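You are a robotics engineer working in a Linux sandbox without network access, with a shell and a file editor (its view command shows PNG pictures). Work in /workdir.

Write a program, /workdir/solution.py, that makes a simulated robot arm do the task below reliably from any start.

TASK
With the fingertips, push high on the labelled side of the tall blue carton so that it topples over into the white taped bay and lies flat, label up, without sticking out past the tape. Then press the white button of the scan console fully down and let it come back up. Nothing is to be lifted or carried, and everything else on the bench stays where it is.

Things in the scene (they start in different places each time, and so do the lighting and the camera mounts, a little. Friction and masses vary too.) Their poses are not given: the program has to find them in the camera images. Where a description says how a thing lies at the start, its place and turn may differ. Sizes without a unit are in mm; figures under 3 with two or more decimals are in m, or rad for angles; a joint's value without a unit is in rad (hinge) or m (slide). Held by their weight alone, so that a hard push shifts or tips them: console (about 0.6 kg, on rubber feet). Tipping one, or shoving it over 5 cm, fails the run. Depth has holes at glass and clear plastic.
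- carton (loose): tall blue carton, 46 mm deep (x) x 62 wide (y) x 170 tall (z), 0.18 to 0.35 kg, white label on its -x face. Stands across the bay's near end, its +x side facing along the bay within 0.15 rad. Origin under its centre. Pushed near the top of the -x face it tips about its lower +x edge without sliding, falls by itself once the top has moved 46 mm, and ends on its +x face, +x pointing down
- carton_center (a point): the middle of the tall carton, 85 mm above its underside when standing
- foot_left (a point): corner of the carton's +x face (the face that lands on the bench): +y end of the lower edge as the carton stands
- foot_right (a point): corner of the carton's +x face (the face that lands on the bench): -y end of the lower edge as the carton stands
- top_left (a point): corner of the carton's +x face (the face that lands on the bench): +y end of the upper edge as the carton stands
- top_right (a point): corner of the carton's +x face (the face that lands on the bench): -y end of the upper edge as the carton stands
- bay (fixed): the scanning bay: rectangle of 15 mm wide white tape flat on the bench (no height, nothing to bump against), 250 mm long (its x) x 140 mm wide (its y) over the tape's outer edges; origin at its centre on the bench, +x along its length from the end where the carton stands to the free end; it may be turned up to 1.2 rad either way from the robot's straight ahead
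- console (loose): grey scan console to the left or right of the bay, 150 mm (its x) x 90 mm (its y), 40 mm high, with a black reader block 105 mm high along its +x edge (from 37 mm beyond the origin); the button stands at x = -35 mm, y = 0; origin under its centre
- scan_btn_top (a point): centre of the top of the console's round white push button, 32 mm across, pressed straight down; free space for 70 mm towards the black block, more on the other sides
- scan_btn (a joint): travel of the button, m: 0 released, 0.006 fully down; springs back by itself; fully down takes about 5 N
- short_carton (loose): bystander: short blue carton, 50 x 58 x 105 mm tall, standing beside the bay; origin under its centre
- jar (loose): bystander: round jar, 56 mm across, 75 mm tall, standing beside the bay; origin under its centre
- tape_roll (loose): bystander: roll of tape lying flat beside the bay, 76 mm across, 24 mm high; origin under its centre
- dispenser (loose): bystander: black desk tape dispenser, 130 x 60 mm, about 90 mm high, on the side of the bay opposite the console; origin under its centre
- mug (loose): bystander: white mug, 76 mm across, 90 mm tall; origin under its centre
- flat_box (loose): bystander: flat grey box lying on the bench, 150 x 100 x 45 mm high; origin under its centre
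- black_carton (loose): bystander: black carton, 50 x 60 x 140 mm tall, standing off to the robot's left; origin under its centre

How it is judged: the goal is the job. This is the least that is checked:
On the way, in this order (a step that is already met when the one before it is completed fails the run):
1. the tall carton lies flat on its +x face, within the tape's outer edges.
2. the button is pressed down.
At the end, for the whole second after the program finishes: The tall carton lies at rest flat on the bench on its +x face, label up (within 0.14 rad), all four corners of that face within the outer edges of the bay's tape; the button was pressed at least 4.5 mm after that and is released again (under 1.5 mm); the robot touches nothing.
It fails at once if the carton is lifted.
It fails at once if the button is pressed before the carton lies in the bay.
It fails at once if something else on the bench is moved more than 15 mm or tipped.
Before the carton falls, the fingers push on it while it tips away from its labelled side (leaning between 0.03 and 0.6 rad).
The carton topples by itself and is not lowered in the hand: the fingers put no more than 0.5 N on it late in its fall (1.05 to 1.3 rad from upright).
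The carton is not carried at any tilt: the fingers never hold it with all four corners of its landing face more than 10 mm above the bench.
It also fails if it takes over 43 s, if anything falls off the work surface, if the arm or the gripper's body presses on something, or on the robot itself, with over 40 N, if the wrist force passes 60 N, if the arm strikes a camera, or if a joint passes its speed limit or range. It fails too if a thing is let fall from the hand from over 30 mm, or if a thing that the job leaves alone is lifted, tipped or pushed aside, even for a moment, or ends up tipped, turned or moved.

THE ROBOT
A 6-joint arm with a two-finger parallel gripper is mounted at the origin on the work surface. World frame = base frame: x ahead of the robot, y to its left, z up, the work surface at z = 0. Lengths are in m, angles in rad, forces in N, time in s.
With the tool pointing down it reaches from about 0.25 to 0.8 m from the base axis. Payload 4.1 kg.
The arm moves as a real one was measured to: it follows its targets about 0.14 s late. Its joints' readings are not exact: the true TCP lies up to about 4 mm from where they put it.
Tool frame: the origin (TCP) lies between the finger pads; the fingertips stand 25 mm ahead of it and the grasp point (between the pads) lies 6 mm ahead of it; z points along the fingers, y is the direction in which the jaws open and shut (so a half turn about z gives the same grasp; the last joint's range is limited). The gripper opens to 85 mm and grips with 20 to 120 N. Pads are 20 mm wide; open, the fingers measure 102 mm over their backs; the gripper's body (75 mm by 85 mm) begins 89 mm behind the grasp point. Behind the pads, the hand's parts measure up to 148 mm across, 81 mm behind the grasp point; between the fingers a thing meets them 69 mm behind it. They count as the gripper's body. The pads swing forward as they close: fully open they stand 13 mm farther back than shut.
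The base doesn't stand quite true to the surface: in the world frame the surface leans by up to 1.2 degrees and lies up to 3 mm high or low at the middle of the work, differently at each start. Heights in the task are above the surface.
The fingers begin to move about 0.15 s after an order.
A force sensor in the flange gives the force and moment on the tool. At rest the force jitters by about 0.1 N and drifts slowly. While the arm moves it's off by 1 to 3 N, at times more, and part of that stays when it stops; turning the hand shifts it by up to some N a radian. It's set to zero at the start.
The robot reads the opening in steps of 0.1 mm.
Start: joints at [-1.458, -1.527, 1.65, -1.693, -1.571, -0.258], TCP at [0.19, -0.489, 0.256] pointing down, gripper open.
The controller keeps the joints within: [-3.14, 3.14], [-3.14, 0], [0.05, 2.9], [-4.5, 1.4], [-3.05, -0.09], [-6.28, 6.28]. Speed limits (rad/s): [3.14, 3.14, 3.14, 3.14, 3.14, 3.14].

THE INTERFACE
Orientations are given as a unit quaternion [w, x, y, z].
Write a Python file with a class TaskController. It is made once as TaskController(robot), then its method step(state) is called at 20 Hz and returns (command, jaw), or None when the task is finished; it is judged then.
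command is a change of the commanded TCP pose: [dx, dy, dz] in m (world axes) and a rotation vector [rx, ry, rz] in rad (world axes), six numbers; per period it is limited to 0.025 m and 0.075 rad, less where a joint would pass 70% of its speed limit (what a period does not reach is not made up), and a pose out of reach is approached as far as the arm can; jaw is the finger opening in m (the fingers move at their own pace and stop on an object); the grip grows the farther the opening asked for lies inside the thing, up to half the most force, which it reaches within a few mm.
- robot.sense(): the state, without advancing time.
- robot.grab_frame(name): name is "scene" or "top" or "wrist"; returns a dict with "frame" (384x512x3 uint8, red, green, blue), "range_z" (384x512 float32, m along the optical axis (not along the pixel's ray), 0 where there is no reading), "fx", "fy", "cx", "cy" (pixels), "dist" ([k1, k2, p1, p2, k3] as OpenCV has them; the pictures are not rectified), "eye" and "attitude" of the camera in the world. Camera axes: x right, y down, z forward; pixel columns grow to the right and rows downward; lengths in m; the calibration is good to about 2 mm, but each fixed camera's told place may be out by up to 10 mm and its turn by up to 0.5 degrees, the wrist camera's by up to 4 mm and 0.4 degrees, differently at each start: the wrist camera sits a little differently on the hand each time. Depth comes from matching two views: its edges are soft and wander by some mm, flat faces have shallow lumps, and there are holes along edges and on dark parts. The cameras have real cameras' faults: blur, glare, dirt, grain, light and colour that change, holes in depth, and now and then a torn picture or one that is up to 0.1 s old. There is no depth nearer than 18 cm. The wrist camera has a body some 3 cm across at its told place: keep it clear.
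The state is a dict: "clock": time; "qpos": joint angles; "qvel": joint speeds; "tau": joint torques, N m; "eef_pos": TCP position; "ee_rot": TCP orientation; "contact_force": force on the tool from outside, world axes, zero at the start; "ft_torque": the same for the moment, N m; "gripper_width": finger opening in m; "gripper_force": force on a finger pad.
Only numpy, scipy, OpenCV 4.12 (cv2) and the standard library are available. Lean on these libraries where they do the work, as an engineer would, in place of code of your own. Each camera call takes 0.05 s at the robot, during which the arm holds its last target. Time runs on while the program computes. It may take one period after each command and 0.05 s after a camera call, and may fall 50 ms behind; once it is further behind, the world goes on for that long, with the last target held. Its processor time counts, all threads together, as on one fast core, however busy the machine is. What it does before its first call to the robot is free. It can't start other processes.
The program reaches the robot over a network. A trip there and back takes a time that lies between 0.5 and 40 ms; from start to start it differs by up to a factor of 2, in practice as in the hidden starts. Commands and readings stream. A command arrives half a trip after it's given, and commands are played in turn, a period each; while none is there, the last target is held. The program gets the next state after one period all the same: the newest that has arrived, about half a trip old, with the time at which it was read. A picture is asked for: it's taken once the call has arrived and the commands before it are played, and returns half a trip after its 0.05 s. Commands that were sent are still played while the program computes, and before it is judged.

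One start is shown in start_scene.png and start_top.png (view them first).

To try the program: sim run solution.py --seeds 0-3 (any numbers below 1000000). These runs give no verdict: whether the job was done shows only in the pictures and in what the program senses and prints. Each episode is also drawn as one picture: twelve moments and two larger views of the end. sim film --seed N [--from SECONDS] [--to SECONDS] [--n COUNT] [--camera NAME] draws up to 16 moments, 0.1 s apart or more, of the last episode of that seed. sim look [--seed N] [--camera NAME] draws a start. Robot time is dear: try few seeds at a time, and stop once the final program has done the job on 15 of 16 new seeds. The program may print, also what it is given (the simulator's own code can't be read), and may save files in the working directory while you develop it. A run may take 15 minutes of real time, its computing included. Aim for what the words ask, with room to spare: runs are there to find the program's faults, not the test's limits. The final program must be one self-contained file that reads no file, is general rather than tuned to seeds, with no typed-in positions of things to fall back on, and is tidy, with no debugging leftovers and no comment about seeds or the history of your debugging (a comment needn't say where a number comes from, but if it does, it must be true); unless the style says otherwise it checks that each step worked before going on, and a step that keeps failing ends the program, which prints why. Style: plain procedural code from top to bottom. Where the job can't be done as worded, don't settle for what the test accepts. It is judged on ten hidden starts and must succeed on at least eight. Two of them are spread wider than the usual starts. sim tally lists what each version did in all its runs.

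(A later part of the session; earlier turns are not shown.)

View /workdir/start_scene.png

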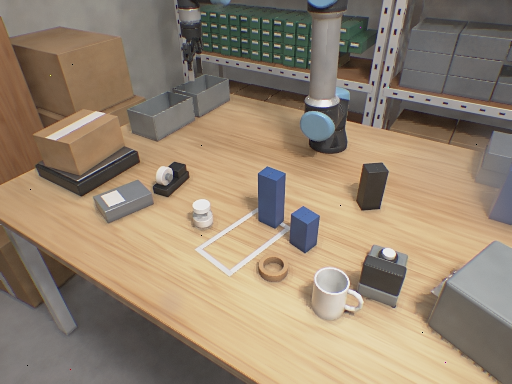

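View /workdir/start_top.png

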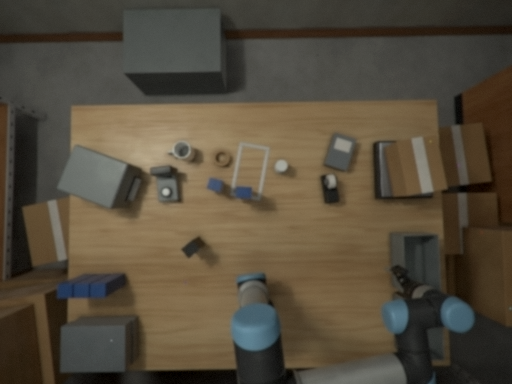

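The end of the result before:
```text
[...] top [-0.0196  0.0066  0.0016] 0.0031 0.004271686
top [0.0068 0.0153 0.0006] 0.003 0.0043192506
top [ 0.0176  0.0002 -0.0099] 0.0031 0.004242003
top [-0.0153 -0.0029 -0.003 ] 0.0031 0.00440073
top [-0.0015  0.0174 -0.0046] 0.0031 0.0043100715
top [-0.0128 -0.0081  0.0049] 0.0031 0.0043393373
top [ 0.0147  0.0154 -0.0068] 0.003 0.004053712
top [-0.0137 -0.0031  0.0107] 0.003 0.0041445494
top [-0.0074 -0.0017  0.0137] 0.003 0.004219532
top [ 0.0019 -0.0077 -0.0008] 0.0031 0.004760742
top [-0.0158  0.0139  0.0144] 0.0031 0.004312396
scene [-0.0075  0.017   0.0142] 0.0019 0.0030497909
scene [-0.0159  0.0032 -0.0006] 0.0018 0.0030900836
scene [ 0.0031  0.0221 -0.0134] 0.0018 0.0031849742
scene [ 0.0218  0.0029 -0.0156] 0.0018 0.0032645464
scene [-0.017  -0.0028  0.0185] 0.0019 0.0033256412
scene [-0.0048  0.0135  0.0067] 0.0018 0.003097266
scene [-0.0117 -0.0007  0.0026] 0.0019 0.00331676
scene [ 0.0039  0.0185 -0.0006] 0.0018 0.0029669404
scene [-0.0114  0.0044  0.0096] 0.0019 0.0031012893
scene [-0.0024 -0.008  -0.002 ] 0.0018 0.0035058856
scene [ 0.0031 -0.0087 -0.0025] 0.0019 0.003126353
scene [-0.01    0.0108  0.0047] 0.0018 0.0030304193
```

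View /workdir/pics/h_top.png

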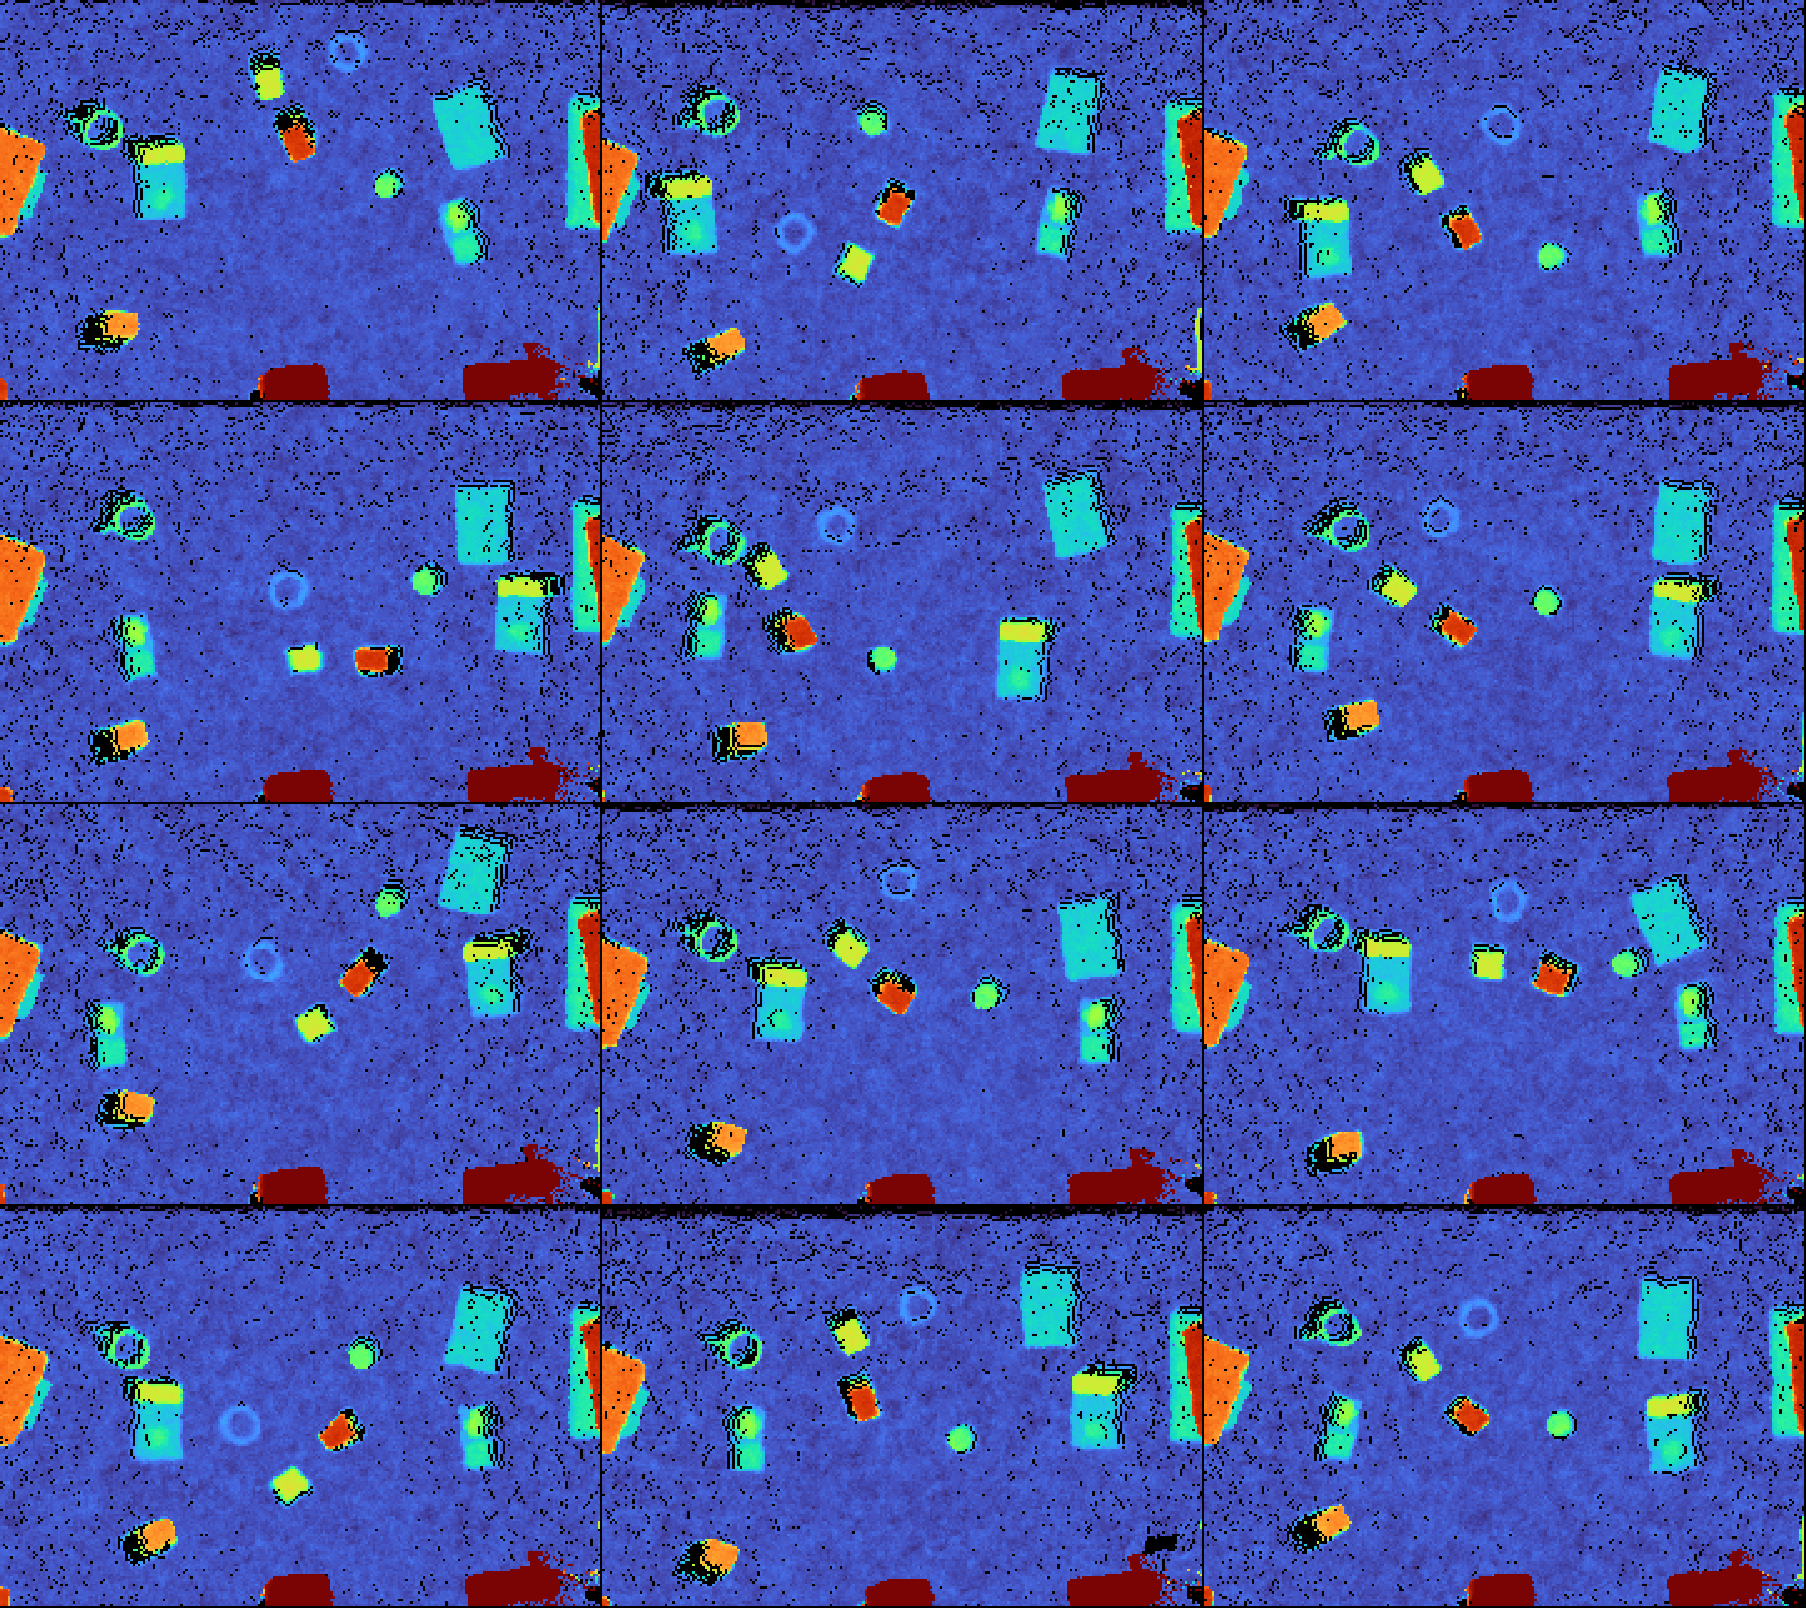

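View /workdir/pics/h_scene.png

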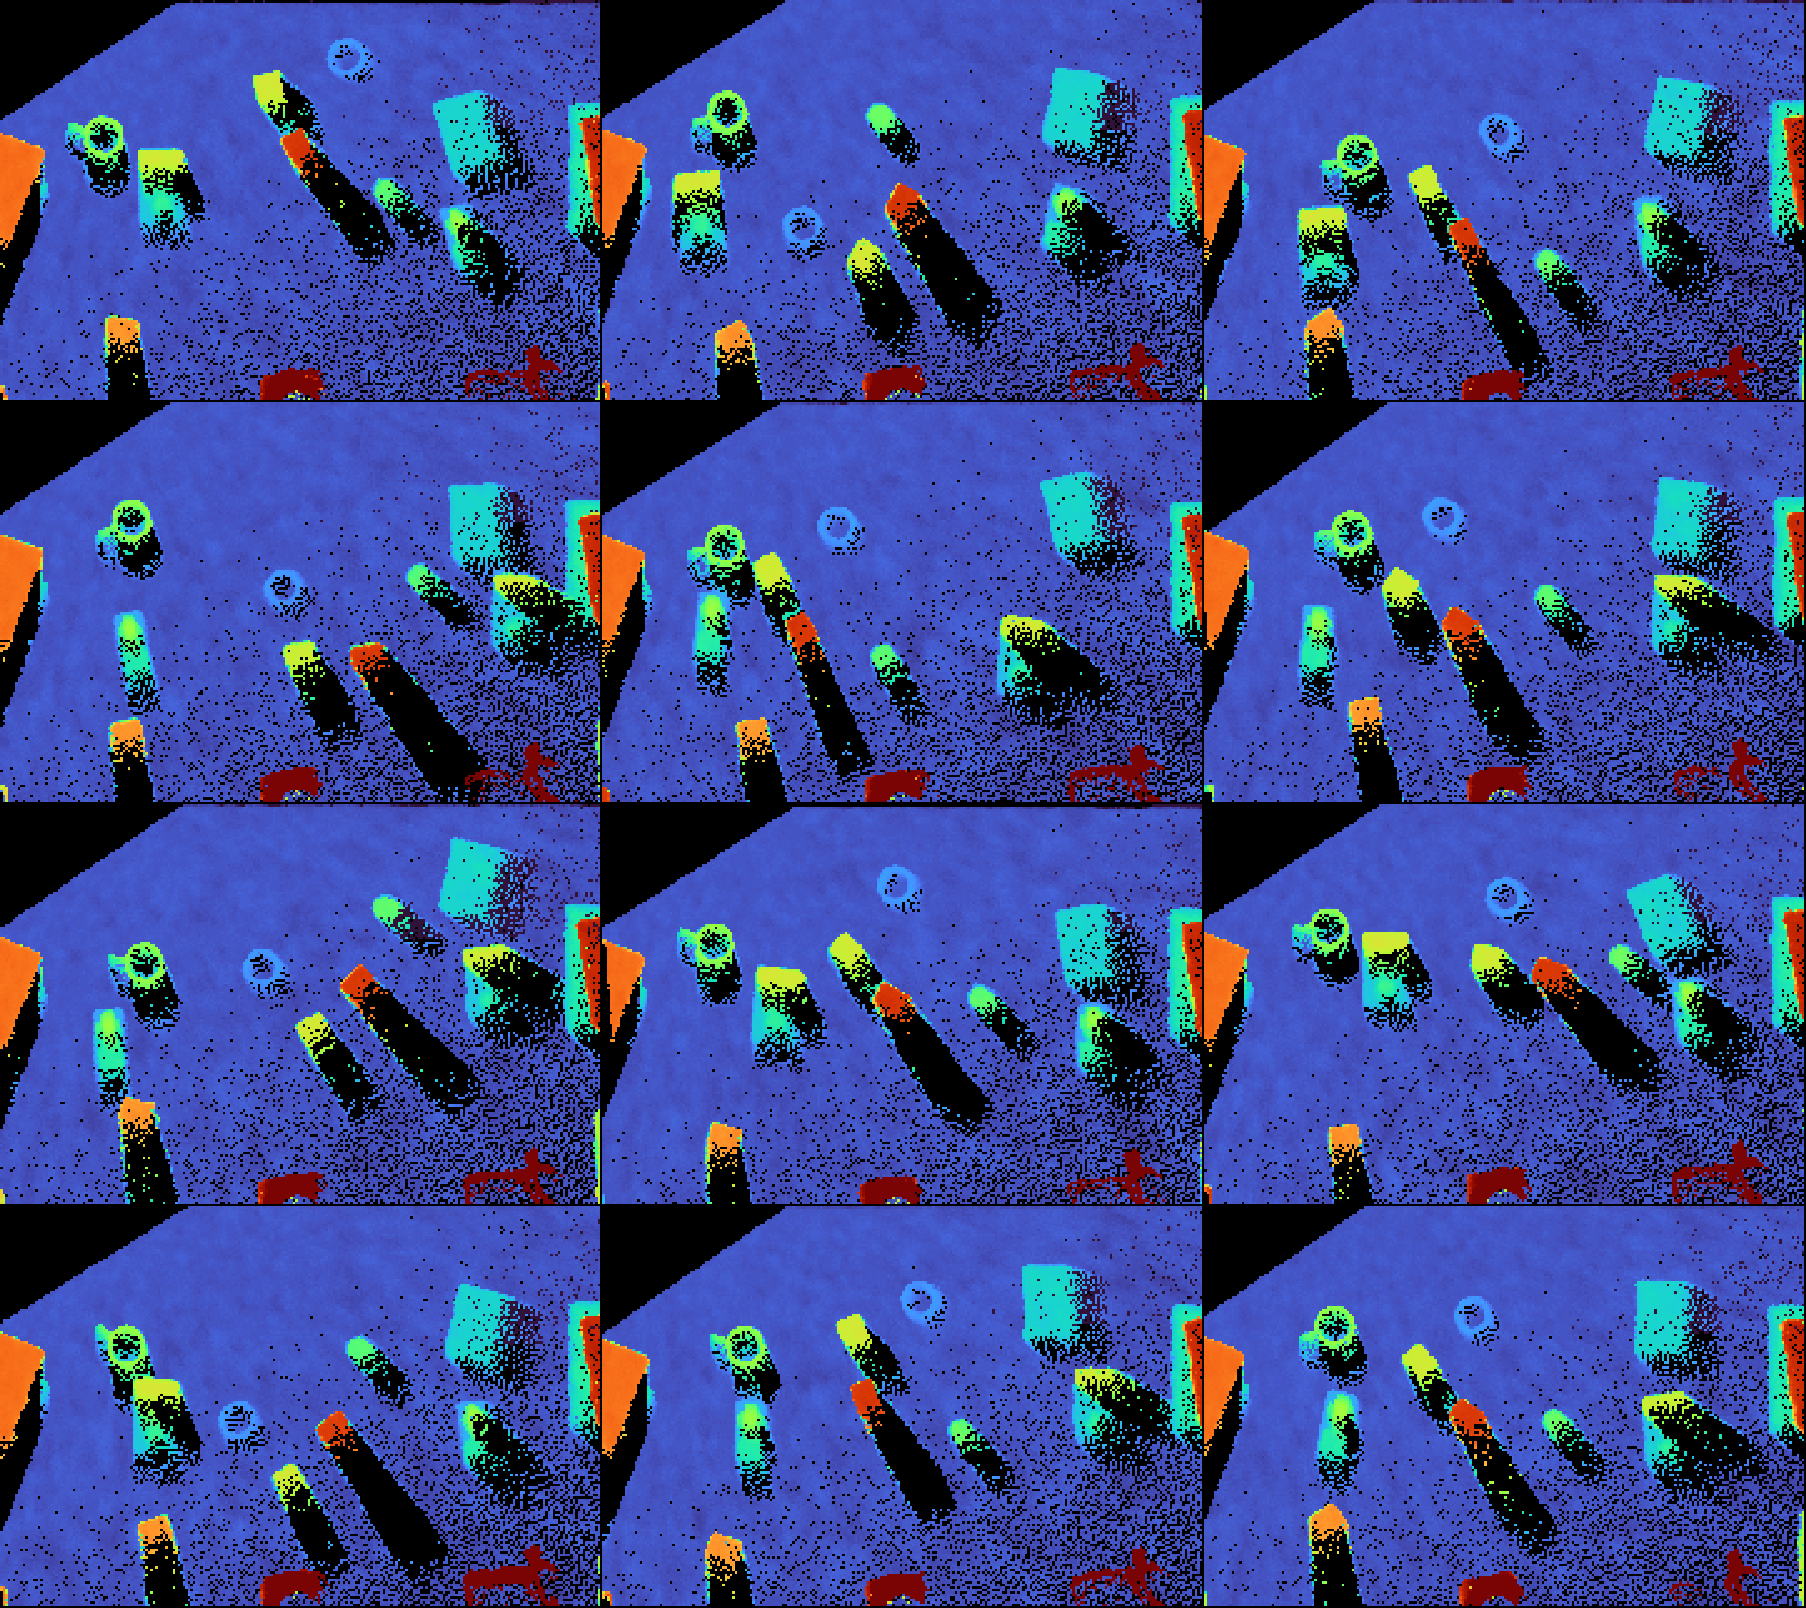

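```bash
cd /workdir; cat > solution.py <<'E'
"""Topple the tall carton into the taped bay, then press the scan button."""
import cv2
import numpy as np
from scipy import ndimage, optimize
from scipy.spatial.transform import Rotation

# Sizes of the things, m.
CARTON_DEPTH, CARTON_WIDTH, CARTON_HEIGHT = 0.046, 0.062, 0.170
BAY_LENGTH, BAY_WIDTH, TAPE_WIDTH = 0.250, 0.140, 0.015
CONSOLE_LENGTH, CONSOLE_WIDTH, DECK_HEIGHT = 0.150, 0.090, 0.040
BLOCK_X, BLOCK_HEIGHT = 0.037, 0.105
BUTTON_X, BUTTON_RADIUS, BUTTON_TRAVEL = -0.035, 0.016, 0.006

# The robot.
PERIOD = 0.05
TIP_AHEAD = 0.025
PAD_HALF_WIDTH = 0.010
TRAVEL_Z = 0.29


class StepFailed(Exception):
    """A step did not work; the message says why."""


# ---------------------------------------------------------------- geometry

def rotation(quaternion):
    return Rotation.from_quat(np.roll(quaternion, -1))


def heading(yaw):
    return np.array([np.cos(yaw), np.sin(yaw)])


def axes(yaw):
    """Rows are the x and y axes of a frame turned by yaw."""
    return np.array([heading(yaw), heading(yaw + np.pi / 2)])


def grid(centre, half, cell):
    """World xy of the cells of a square map."""
    n = round(half / cell)
    return np.moveaxis(np.mgrid[-n:n + 1, -n:n + 1], 0, -1) * cell + centre


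def outside(local, length, width):
    """How far points lie outside a rectangle about the origin (negative within)."""
    return np.maximum(abs(local[..., 0]) - length / 2, abs(local[..., 1]) - width / 2)


# -------------------------------------------------------------- perception

def look(robot, camera):
    """Median of three pictures as a point cloud, with heights above the bench."""
    shots = [robot.grab_frame(camera) for _ in range(3)]
    view = dict(shots[-1])
    for key in ("frame", "range_z"):
        a, b, c = (shot[key] for shot in shots)
        view[key] = np.clip(c, np.minimum(a, b), np.maximum(a, b))
    view["K"] = np.array([[view["fx"], 0, view["cx"]], [0, view["fy"], view["cy"]], [0, 0, 1]])
    view["R"] = rotation(view["attitude"]).as_matrix()

    rows, cols = np.nonzero(view["range_z"])
    rays = cv2.undistortPoints(np.c_[cols, rows].astype(float), view["K"], view["dist"])[:, 0]
    points = np.c_[rays, np.ones(len(rays))] * view["range_z"][rows, cols, None]
    points = points @ view["R"].T + view["eye"]

    sample = points[::11]
    sample = sample[np.hypot(sample[:, 0], sample[:, 1]) < 0.95]
    terms = np.c_[sample[:, :2], np.ones(len(sample))]
    plane = np.zeros(3)
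    for band in (0.035, 0.015, 0.008, 0.006):
        near = abs(sample[:, 2] - terms @ plane) < band
        plane = np.linalg.lstsq(terms[near], sample[near, 2], rcond=None)[0]

    view.update(plane=plane, xy=points[:, :2], colour=view["frame"][rows, cols])
    view["height"] = points[:, 2] - bench_z(view, view["xy"])
    return view


def bench_z(view, xy):
    return xy @ view["plane"][:2] + view["plane"][2]


def height_map(view, centre, half, cell):
    """Greatest height in each cell of a square map; NaN where nothing was seen."""
    n = round(half / cell)
    index = np.rint((view["xy"] - centre) / cell).astype(int)
    within = (abs(index[:, 0]) <= n) & (abs(index[:, 1]) <= n)
    heights = np.full((2 * n + 1, 2 * n + 1), np.nan)
    np.fmax.at(heights, tuple((index[within] + n).T), view["height"][within])
    return heights


def colour_map(view, xy, level):
    """The picture redrawn on a map at a level above the bench, and where something hides it."""
    points = np.dstack([xy, bench_z(view, xy) + level])
    local = (points - view["eye"]) @ view["R"]
    pixels = cv2.projectPoints(local.reshape(-1, 3), np.zeros(3), np.zeros(3), view["K"], view["dist"])[0]
    pixels = pixels.reshape(xy.shape).astype(np.float32)
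    colour = cv2.remap(view["frame"], pixels, None, cv2.INTER_LINEAR, borderMode=cv2.BORDER_REPLICATE)
    depth = cv2.remap(cv2.medianBlur(view["range_z"], 5), pixels, None, cv2.INTER_NEAREST)
    return colour.astype(np.float32), depth < local[..., 2] - 0.015


def best_match(layers, paint, half, cell, yaws):
    """Slide and turn a template over maps; returns the best score, its cell and its yaw.

    paint turns coordinates in the thing's own frame into one kernel for each layer.
    """
    patch = grid(0, half, cell)
    best = (-np.inf, None, None)
    for yaw in yaws:
        kernels = paint(patch @ axes(yaw).T)
        score = sum(cv2.filter2D(layer, -1, kernel.astype(np.float32), borderType=cv2.BORDER_CONSTANT)
                    for layer, kernel in zip(layers, kernels))
        if score.max() > best[0]:
            best = (score.max(), np.unravel_index(score.argmax(), score.shape), yaw)
    return best


def find_top_face(view, level, length, width, centre, half, tolerance):
    """Centre and yaw (of its length) of a box's top face at a level, or None."""
    cell = 0.007
    n = round(half / cell)
    heights = height_map(view, centre, half, cell)
    labels, count = ndimage.label(heights > level - 0.015, np.ones((3, 3)))
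    high = view["height"] > level - 0.012
    xy, height = view["xy"][high], view["height"][high]
    owner = ndimage.map_coordinates(labels, np.rint((xy - centre) / cell).T + n, order=0)
    best = None
    for label in range(1, count + 1):
        mine = owner == label
        if mine.sum() < 40 or abs(np.percentile(height[mine], 70) - level) > 0.010:
            continue
        middle, sides, degrees = cv2.minAreaRect(xy[mine].astype(np.float32))
        for size, turn in (((length, width), 0), ((width, length), 90)):
            misfit = np.linalg.norm(np.subtract(sides, size))
            if misfit < tolerance:
                tolerance, best = misfit, (np.array(middle), np.radians(degrees + turn))
                view["dbg"] = np.round(sides, 3)
    return best


def paint_bay(local):
    off_tape = abs(outside(local, BAY_LENGTH - TAPE_WIDTH, BAY_WIDTH - TAPE_WIDTH))
    tape = off_tape < TAPE_WIDTH / 2
    verge = (off_tape > 0.7 * TAPE_WIDTH) & (off_tape < 1.3 * TAPE_WIDTH)
    return [tape / tape.sum() - verge / verge.sum()]


def find_bay(view, near, half):
    """Centre and yaw (up to a half turn) of the tape rectangle, or None."""
    cell = 0.002
    xy = grid(near, half, cell)
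    colour, hidden = colour_map(view, xy, 0)
    colour = np.log(cv2.GaussianBlur(colour, (0, 0), 1.2) + 5)
    white = colour[..., 2] - 0.7 * colour[..., 0]
    white[hidden] = np.median(white)
    stripes = cv2.morphologyEx(white, cv2.MORPH_TOPHAT, np.ones((15, 15))) * ~hidden
    _, at, yaw = best_match([stripes[::2, ::2]], paint_bay, 0.17, 2 * cell, np.arange(0, np.pi, 0.06))

    local = grid(0, BAY_LENGTH / 2, 0.0025).reshape(-1, 2)
    limits = np.array([BAY_LENGTH - TAPE_WIDTH, BAY_WIDTH - TAPE_WIDTH]) / 2
    on_side = (abs(abs(local) - limits) < 1e-6) & (abs(local) < limits - TAPE_WIDTH)[:, ::-1]
    line, normal = local[on_side.any(1)], (on_side * np.sign(local))[on_side.any(1)]

    def along_tape(image, pose, offset):
        points = (line + offset * normal) @ axes(pose[2]) + pose[:2]
        return ndimage.map_coordinates(image, ((points - xy[0, 0]) / cell).T, order=1)

    smooth = cv2.GaussianBlur(stripes, (0, 0), 1.5)
    pose = np.r_[xy[::2, ::2][at], yaw]
    simplex = pose + np.vstack([np.zeros(3), np.diag([0.003, 0.003, 0.03])])
    pose = optimize.minimize(lambda p: -along_tape(smooth, p, 0).mean(), pose, method="Nelder-Mead",
                             options={"initial_simplex": simplex}).x
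    verge = np.maximum(along_tape(white, pose, TAPE_WIDTH), along_tape(white, pose, -TAPE_WIDTH))
    seen = np.mean(along_tape(white, pose, 0) > verge + 0.03)
    view["seen"] = round(seen, 2)
    return (pose[:2], pose[2]) if seen > 0.55 else None


def paint_console(local):
    beyond = outside(local, CONSOLE_LENGTH, CONSOLE_WIDTH)
    deck = (beyond < -0.005) & (local[..., 0] < BLOCK_X - 0.008)
    block = (beyond < -0.005) & (local[..., 0] > BLOCK_X + 0.005)
    bench = (beyond > 0.008) & (beyond < 0.020)
    return [zone / zone.sum() / 3 for zone in (deck, block, bench)]


def find_console(view, centre, half):
    """Centre and yaw of the console, from its stepped shape, or None."""
    cell = 0.007
    heights = height_map(view, centre, half, cell)
    bands = ((DECK_HEIGHT - 0.012, DECK_HEIGHT + 0.025), (BLOCK_HEIGHT - 0.012, BLOCK_HEIGHT + 0.015), (-0.02, 0.02))
    layers = [(2 * ((heights > low) & (heights < high)) - np.isfinite(heights)).astype(np.float32)
              for low, high in bands]
    score, at, yaw = best_match(layers, paint_console, 0.115, cell, np.arange(-np.pi, np.pi, np.pi / 24))
    view["score"] = round(float(score), 2)
    return (grid(centre, half, cell)[at], yaw) if score > 0.5 else None
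E
cat > t1.py <<'E'
import pickle,glob,time,numpy as np
from solution import *
np.set_printoptions(precision=3,suppress=True)
class R:
    def __init__(s,d): s.d=d;s.i=0
    def grab_frame(s,n): s.i+=1; return s.d[n][s.i%3]
fl=lambda a: None if a is None else np.hstack(a)
for f in sorted(glob.glob('d/s_*.pkl')):
    r=R(pickle.load(open(f,'rb')))
    for n in ('top','scene'):
        T=[time.process_time()]
        v=look(r,n);T.append(time.process_time())
        c=find_top_face(v,.17,.046,.062,np.array([.45,0]),.65,.03);T.append(time.process_time())
        b=find_bay(v,c[0],.29) if c else None;T.append(time.process_time())
        k=find_console(v,np.array([.45,0]),.65);T.append(time.process_time())
        print(n[:3],fl(c),v.get('dbg'),fl(b),v.get('seen'),b and axes(b[1])@(c[0]-b[0]),fl(k),v['score'],np.diff(T))
E
python3 t1.py
```

```text
top [0.664 0.006 2.029] [0.062 0.04 ] [ 0.696 -0.086  1.982] 0.81 [ 0.098 -0.007] [ 0.583  0.28  -0.   ] 0.84 [0.046 0.031 0.38  0.185]
sce [ 0.648 -0.001  2.072] [0.079 0.045] [ 0.682 -0.087  1.982] 0.77 [ 0.092 -0.004] [ 0.569  0.273 -0.   ] 0.71 [0.033 0.027 0.372 0.187]
top [0.147 0.629 1.527] [0.052 0.053] None 0.28 None [ 0.52   0.427 -0.   ] 0.86 [0.023 0.03  0.353 0.2  ]
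sce [ 0.542 -0.003  1.061] [0.052 0.069] [0.594 0.104 1.082] 0.88 [-0.119 -0.004] [0.52  0.406 0.131] 0.7 [0.024 0.032 0.365 0.196]
top [0.158 0.621 0.022] [0.054 0.068] None 0.07 None [ 0.471  0.357 -0.   ] 0.87 [0.025 0.03  0.353 0.201]
sce [0.472 0.075 2.057] [0.075 0.042] [ 0.531 -0.01   2.161] 0.79 [0.104 0.001] [0.45  0.357 0.131] 0.68 [0.03  0.032 0.35  0.209]
top [ 0.434 -0.143  0.024] [0.036 0.057] [ 0.562 -0.117  0.189] 0.87 [-0.13  -0.001] [ 0.52  -0.441  0.131] 0.86 [0.03  0.031 0.352 0.203]
sce [ 0.434 -0.136  0.126] [0.058 0.063] [ 0.566 -0.11   0.201] 0.97 [-0.134  0.001] [ 0.527 -0.427 -0.131] 0.6 [0.023 0.032 0.35  0.205]
top [0.151 0.626 0.012] [0.051 0.056] None 0.27 None [ 0.436 -0.238 -0.   ] 0.95 [0.03  0.031 0.354 0.199]
sce [0.487 0.199 2.071] [0.072 0.045] [0.544 0.109 2.14 ] 0.79 [ 0.106 -0.   ] [ 0.443 -0.231 -0.131] 0.66 [0.024 0.032 0.337 0.217]
top [0.157 0.621 3.125] [0.065 0.054] None 0.34 None [ 0.513 -0.343 -0.   ] 0.87 [0.034 0.019 0.365 0.198]
sce [0.501 0.084 2.55 ] [0.072 0.047] [0.612 0.028 2.625] 0.89 [0.124 0.006] [ 0.527 -0.336 -0.131] 0.69 [0.033 0.032 0.35  0.202]
top [0.168 0.624 3.138] [0.061 0.051] None 0.35 None [ 0.604 -0.385  0.131] 0.86 [0.033 0.018 0.352 0.212]
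sce [ 0.585 -0.121  2.293] [0.06  0.058] [ 0.669 -0.06   0.668] 0.89 [-0.104  0.004] [ 0.59  -0.371  0.131] 0.65 [0.034 0.032 0.338 0.205]
top [0.563 0.012 2.517] [0.055 0.044] [ 0.656 -0.059  2.475] 0.86 [0.117 0.002] [ 0.548  0.238 -0.131] 0.88 [0.031 0.03  0.375 0.193]
sce [0.554 0.016 2.635] [0.073 0.05 ] [ 0.646 -0.055  2.476] 0.82 [0.117 0.001] [ 0.541  0.252 -0.131] 0.74 [0.027 0.032 0.365 0.194]
top [ 0.598 -0.093  2.819] [0.054 0.042] [ 0.683 -0.124  2.845] 0.99 [ 0.09  -0.004] [ 0.604  0.238 -0.   ] 0.88 [0.032 0.031 0.352 0.205]
sce [ 0.607 -0.095  2.82 ] [0.073 0.052] [ 0.695 -0.122  2.849] 0.82 [ 0.091 -0.001] [ 0.618  0.231 -0.   ] 0.65 [0.029 0.032 0.37  0.208]
top [ 0.496 -0.072  0.616] [0.041 0.054] [ 0.566 -0.012  0.683] 0.88 [-0.092 -0.002] [ 0.52   0.287 -0.131] 0.85 [0.03  0.031 0.374 0.215]
sce [ 0.503 -0.07   0.783] [0.052 0.063] [ 0.573 -0.009  0.691] 0.87 [-0.093 -0.003] [ 0.52   0.287 -0.   ] 0.56 [0.032 0.032 0.375 0.209]
top [0.138 0.62  3.133] [0.068 0.05 ] None 0.07 None [ 0.541 -0.385 -0.   ] 0.9 [0.032 0.031 0.378 0.206]
sce [0.561 0.071 1.906] [0.076 0.046] [ 0.612 -0.045  1.999] 0.73 [ 0.127 -0.002] [ 0.548 -0.385 -0.   ] 0.67 [0.032 0.033 0.371 0.215]
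top [0.16  0.62  3.136] [0.069 0.054] None 0.29 None [ 0.492 -0.336  0.131] 0.93 [0.036 0.031 0.371 0.203]
sce [0.524 0.072 2.488] [0.07  0.051] [ 0.602 -0.005  2.298] 0.81 [0.11  0.007] [ 0.499 -0.322  0.131] 0.64 [0.039 0.033 0.372 0.205]
```

```bash
cd /workdir; python3 - <<'E'
s=open('solution.py').read()
a=s.index('def find_top_face'); b=s.index('def paint_bay')
s=s[:a]+'''def find_top_faces(view, level, length, width, centre, half, tolerance):
    """Centre and yaw (of the length, up to a half turn) of each box top of this size, best fit first."""
    cell = 0.007
    n = round(half / cell)
    heights = height_map(view, centre, half, cell)
    labels, count = ndimage.label(heights > level - 0.012, np.ones((3, 3)))
    cut_off = np.r_[labels[0], labels[-1], labels[:, 0], labels[:, -1]]
    high = view["height"] > level - 0.012
    xy, height = view["xy"][high], view["height"][high]
    owner = ndimage.map_coordinates(labels, np.rint((xy - centre) / cell).T + n, order=0)
    faces = []
    for label in np.setdiff1d(np.arange(1, count + 1), cut_off):
        mine = owner == label
        if mine.sum() < 40 or abs(np.percentile(height[mine], 70) - level) > 0.010:
            continue
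        middle, sides, degrees = cv2.minAreaRect(xy[mine].astype(np.float32))
        if (sides[0] > sides[1]) != (length > width):
            sides, degrees = sides[::-1], degrees + 90
        misfit = np.hypot(sides[0] - length, sides[1] - width)
        if misfit < tolerance:
            faces.append((misfit, middle, np.radians(degrees)))
            view["dbg"] = np.round(sides, 3)
    return [(np.array(middle), yaw) for _, middle, yaw in sorted(faces)]


'''+s[b:]
s+='''

# ------------------------------------------------------------------ motion

def pointing_down(yaw):
    return Rotation.from_euler("xz", [np.pi, yaw])


def hold(seconds):
    for _ in range(round(seconds / PERIOD)):
        state = yield np.zeros(6)
    return state


def move(position, yaw, speed):
    """Move the TCP along a straight line, tool down, and check that it arrived."""
    state = yield from hold(PERIOD)
    for attempt in range(4):
        shift = position - state["eef_pos"]
        turn = (pointing_down(yaw) * rotation(state["ee_rot"]).inv()).as_rotvec()
        distance, angle = np.linalg.norm(shift), np.linalg.norm(turn)
        if attempt: print('  move',round(state['clock'],2),shift.round(4),round(angle,4))
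        if distance < 0.0015 and angle < 0.01:
            return state
        steps = int(np.pi / 2 * max(distance / speed, angle / 1.2, 0.3) / PERIOD) + 1
        for share in -np.diff(np.cos(np.linspace(0, np.pi, steps + 1))) / 2:
            yield share * np.r_[shift, turn]
        state = yield from hold(0.35)
    raise StepFailed("the arm did not arrive")


def facing(yaw, direction):
    """Of yaw and its opposite, the one that points along direction."""
    x, y = heading(yaw) * np.sign(heading(yaw) @ direction)
    return np.arctan2(y, x)


def job(robot):
    view = look(robot, "top")
    for carton, _ in find_top_faces(view, .17, .046, .062, np.array([.45, 0]), .75, .03):
        bay = find_bay(view, carton, .29)
        if bay: break
    console, cyaw = find_console(view, np.array([.45, 0]), .75)
    byaw = facing(bay[1], bay[0] - carton)
    yield from move(np.r_[carton - 0.083 * heading(byaw), TRAVEL_Z], byaw, 0.4)
    view = look(robot, "wrist")
    c2, yaw = find_top_faces(view, .17, .046, .062, carton, .1, .03)[0]
    yaw = facing(yaw, heading(byaw))
    print(carton, c2, byaw, yaw, view['dbg'], view['plane'])
    z = bench_z(view, c2) + 0.150 + TIP_AHEAD
    touch = c2 - heading(yaw) * 0.033
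    yield from move(np.r_[touch - 0.025 * heading(yaw), z + 0.05], yaw, 0.25)
    yield from move(np.r_[touch - 0.025 * heading(yaw), z], yaw, 0.15)
    for i in range(41):
        state = yield np.r_[heading(yaw) * 0.002, 0, 0, 0, 0]
    yield from hold(1)
    yield from move(np.r_[bay[0] - 0.05 * heading(byaw), TRAVEL_Z], byaw, 0.3)
    look(robot, "wrist"); look(robot, "scene"); look(robot, "top")
    button = console + BUTTON_X * heading(cyaw)
    yield from move(np.r_[button - 0.06 * heading(cyaw), TRAVEL_Z], cyaw, 0.4)
    look(robot, "wrist")
    yield from move(np.r_[button - 0.06 * heading(cyaw), 0.16], cyaw, 0.3)
    look(robot, "wrist")
    yield from move(np.r_[button, 0.13], cyaw, 0.3)
    look(robot, "wrist")


class TaskController:
    def __init__(self, robot):
        self.job = job(robot)
        self.started = False

    def step(self, state):
        try:
            command = self.job.send(state if self.started else None)
        except StopIteration:
            return None
        except StepFailed as failure:
            print(f"Stopped: {failure}.")
            return None
        self.started = True
        return command, 0.0
'''
open('solution.py','w').write(s)
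E
cat > rec.txt <<'E'

import pickle, time
_TC = TaskController
class _R:
    def __init__(s, r): s.r = r; s.frames = []
    def sense(s): return s.r.sense()
    def grab_frame(s, n):
        f = s.r.grab_frame(n); s.frames.append((n, f)); return f
class TaskController:
    def __init__(s, robot): s.r = _R(robot); s.c = _TC(s.r); s.log = []
    def step(s, st):
        try: out = s.c.step(st)
        except Exception:
            import traceback; print(traceback.format_exc()); out = None
        s.log.append((st, out))
        if out is None:
            name = '/workdir/d/r_%d.pkl' % time.time_ns(); print(name)
            pickle.dump((s.r.frames, s.log), open(name, 'wb'))
        return out
E
cat solution.py rec.txt > dev.py; sim run dev.py --seeds 0-3; ls pics
```

```text
seed 0: ran (16.59 s, 0.41 s of it while the program computed)
  peaks (forces smoothed over 0.04 s; joint_speed as a share of its limit): {'wrist_N': 1.42, 'joint_speed': 0.28}
  printed:
      move 3.87 [0. 0. 0.] 0.0001
    [0.6643101  0.00476561] [0.65549076 0.00374227] -1.1592716880317933 -1.0817050948366498 [0.047 0.063] [0.00442656 0.01405412 0.0028449 ]
      move 4.99 [ 0.     -0.     -0.0001] 0.0003
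      move 5.94 [ 0.  0. -0.] 0.0001
      move 9.99 [-0.     -0.      0.0002] 0.0002
      move 12.61 [-0.      0.0001 -0.    ] 0.0004
      move 13.93 [ 0.      0.     -0.0002] 0.0001
      move 15.06 [ 0.0002  0.     -0.    ] 0.0001
    /workdir/d/r_1799188660398734443.pkl
seed 1: ran (16.79 s, 0.4 s of it while the program computed)
  peaks (forces smoothed over 0.04 s; joint_speed as a share of its limit): {'wrist_N': 1.28, 'joint_speed': 0.54}
  printed:
      move 4.02 [ 0.  0. -0.] 0.0002
    [0.53282243 0.01432968] [ 0.5388093  -0.00081111] 1.0698425187757898 1.0514050128237866 [0.047 0.063] [-0.01867499 -0.00669611  0.01201963]
      move 5.15 [ 0.0001  0.     -0.0001] 0.0002
      move 6.1 [-0. -0. -0.] 0.0
      move 10.25 [-0.      0.0001  0.0001] 0.0001
      move 12.78 [-0.      0.0001  0.    ] 0.0005
      move 14.12 [ 0.      0.     -0.0001] 0.0002
      move 15.25 [ 0.0001  0.0001 -0.    ] 0.0001
    /workdir/d/r_1799188660423775851.pkl
seed 2: ran (16.37 s, 0.39 s of it while the program computed)
  peaks (forces smoothed over 0.04 s; joint_speed as a share of its limit): {'wrist_N': 1.35, 'joint_speed': 0.35}
  printed:
      move 3.7 [0.     0.0001 0.    ] 0.0
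    [0.48830041 0.07511919] [0.47542527 0.07384251] -0.96407918247085 -1.0983803448441263 [0.047 0.064] [ 9.70437692e-04  1.14055053e-02 -7.13507064e-05]
      move 4.83 [ 0.     -0.     -0.0001] 0.0004
      move 5.78 [ 0.  0. -0.] 0.0002
      move 9.88 [ 0.     -0.      0.0002] 0.0003
      move 12.39 [-0.      0.0001  0.    ] 0.0003
      move 13.72 [ 0.      0.     -0.0001] 0.0002
      move 14.84 [ 0.0001  0.     -0.    ] 0.0001
    /workdir/d/r_1799188658584117209.pkl
seed 3: ran (15.48 s, 0.41 s of it while the program computed)
  peaks (forces smoothed over 0.04 s; joint_speed as a share of its limit): {'wrist_N': 1.29, 'joint_speed': 0.26}
  printed:
      move 2.88 [0.     0.0001 0.    ] 0.0003
    [ 0.4343783  -0.14306612] [ 0.4324095  -0.13943425] 0.19007085395866558 0.10933969046543154 [0.047 0.062] [ 0.01525218  0.0052437  -0.00784346]
      move 4.01 [ 0.0001  0.     -0.0002] 0.0004
      move 4.96 [-0. -0. -0.] 0.0002
      move 9.11 [0.0001 0.     0.0002] 0.0001
      move 11.49 [-0.     -0.0001  0.0001] 0.0001
      move 12.82 [ 0.     -0.     -0.0001] 0.0002
      move 13.95 [ 0.0002 -0.     -0.    ] 0.0001
    /workdir/d/r_1799188657996852734.pkl
seed 0 drawn, picture: /workdir/pics/film_16_0.png
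seed 1 drawn, picture: /workdir/pics/film_16_1.png
seed 2 drawn, picture: /workdir/pics/film_16_2.png
seed 3 drawn, picture: /workdir/pics/film_16_3.png
4 run
all_scene.png
all_top.png
dep.png
film_16_0.png
film_16_1.png
film_16_2.png
film_16_3.png
h_scene.png
h_top.png
```

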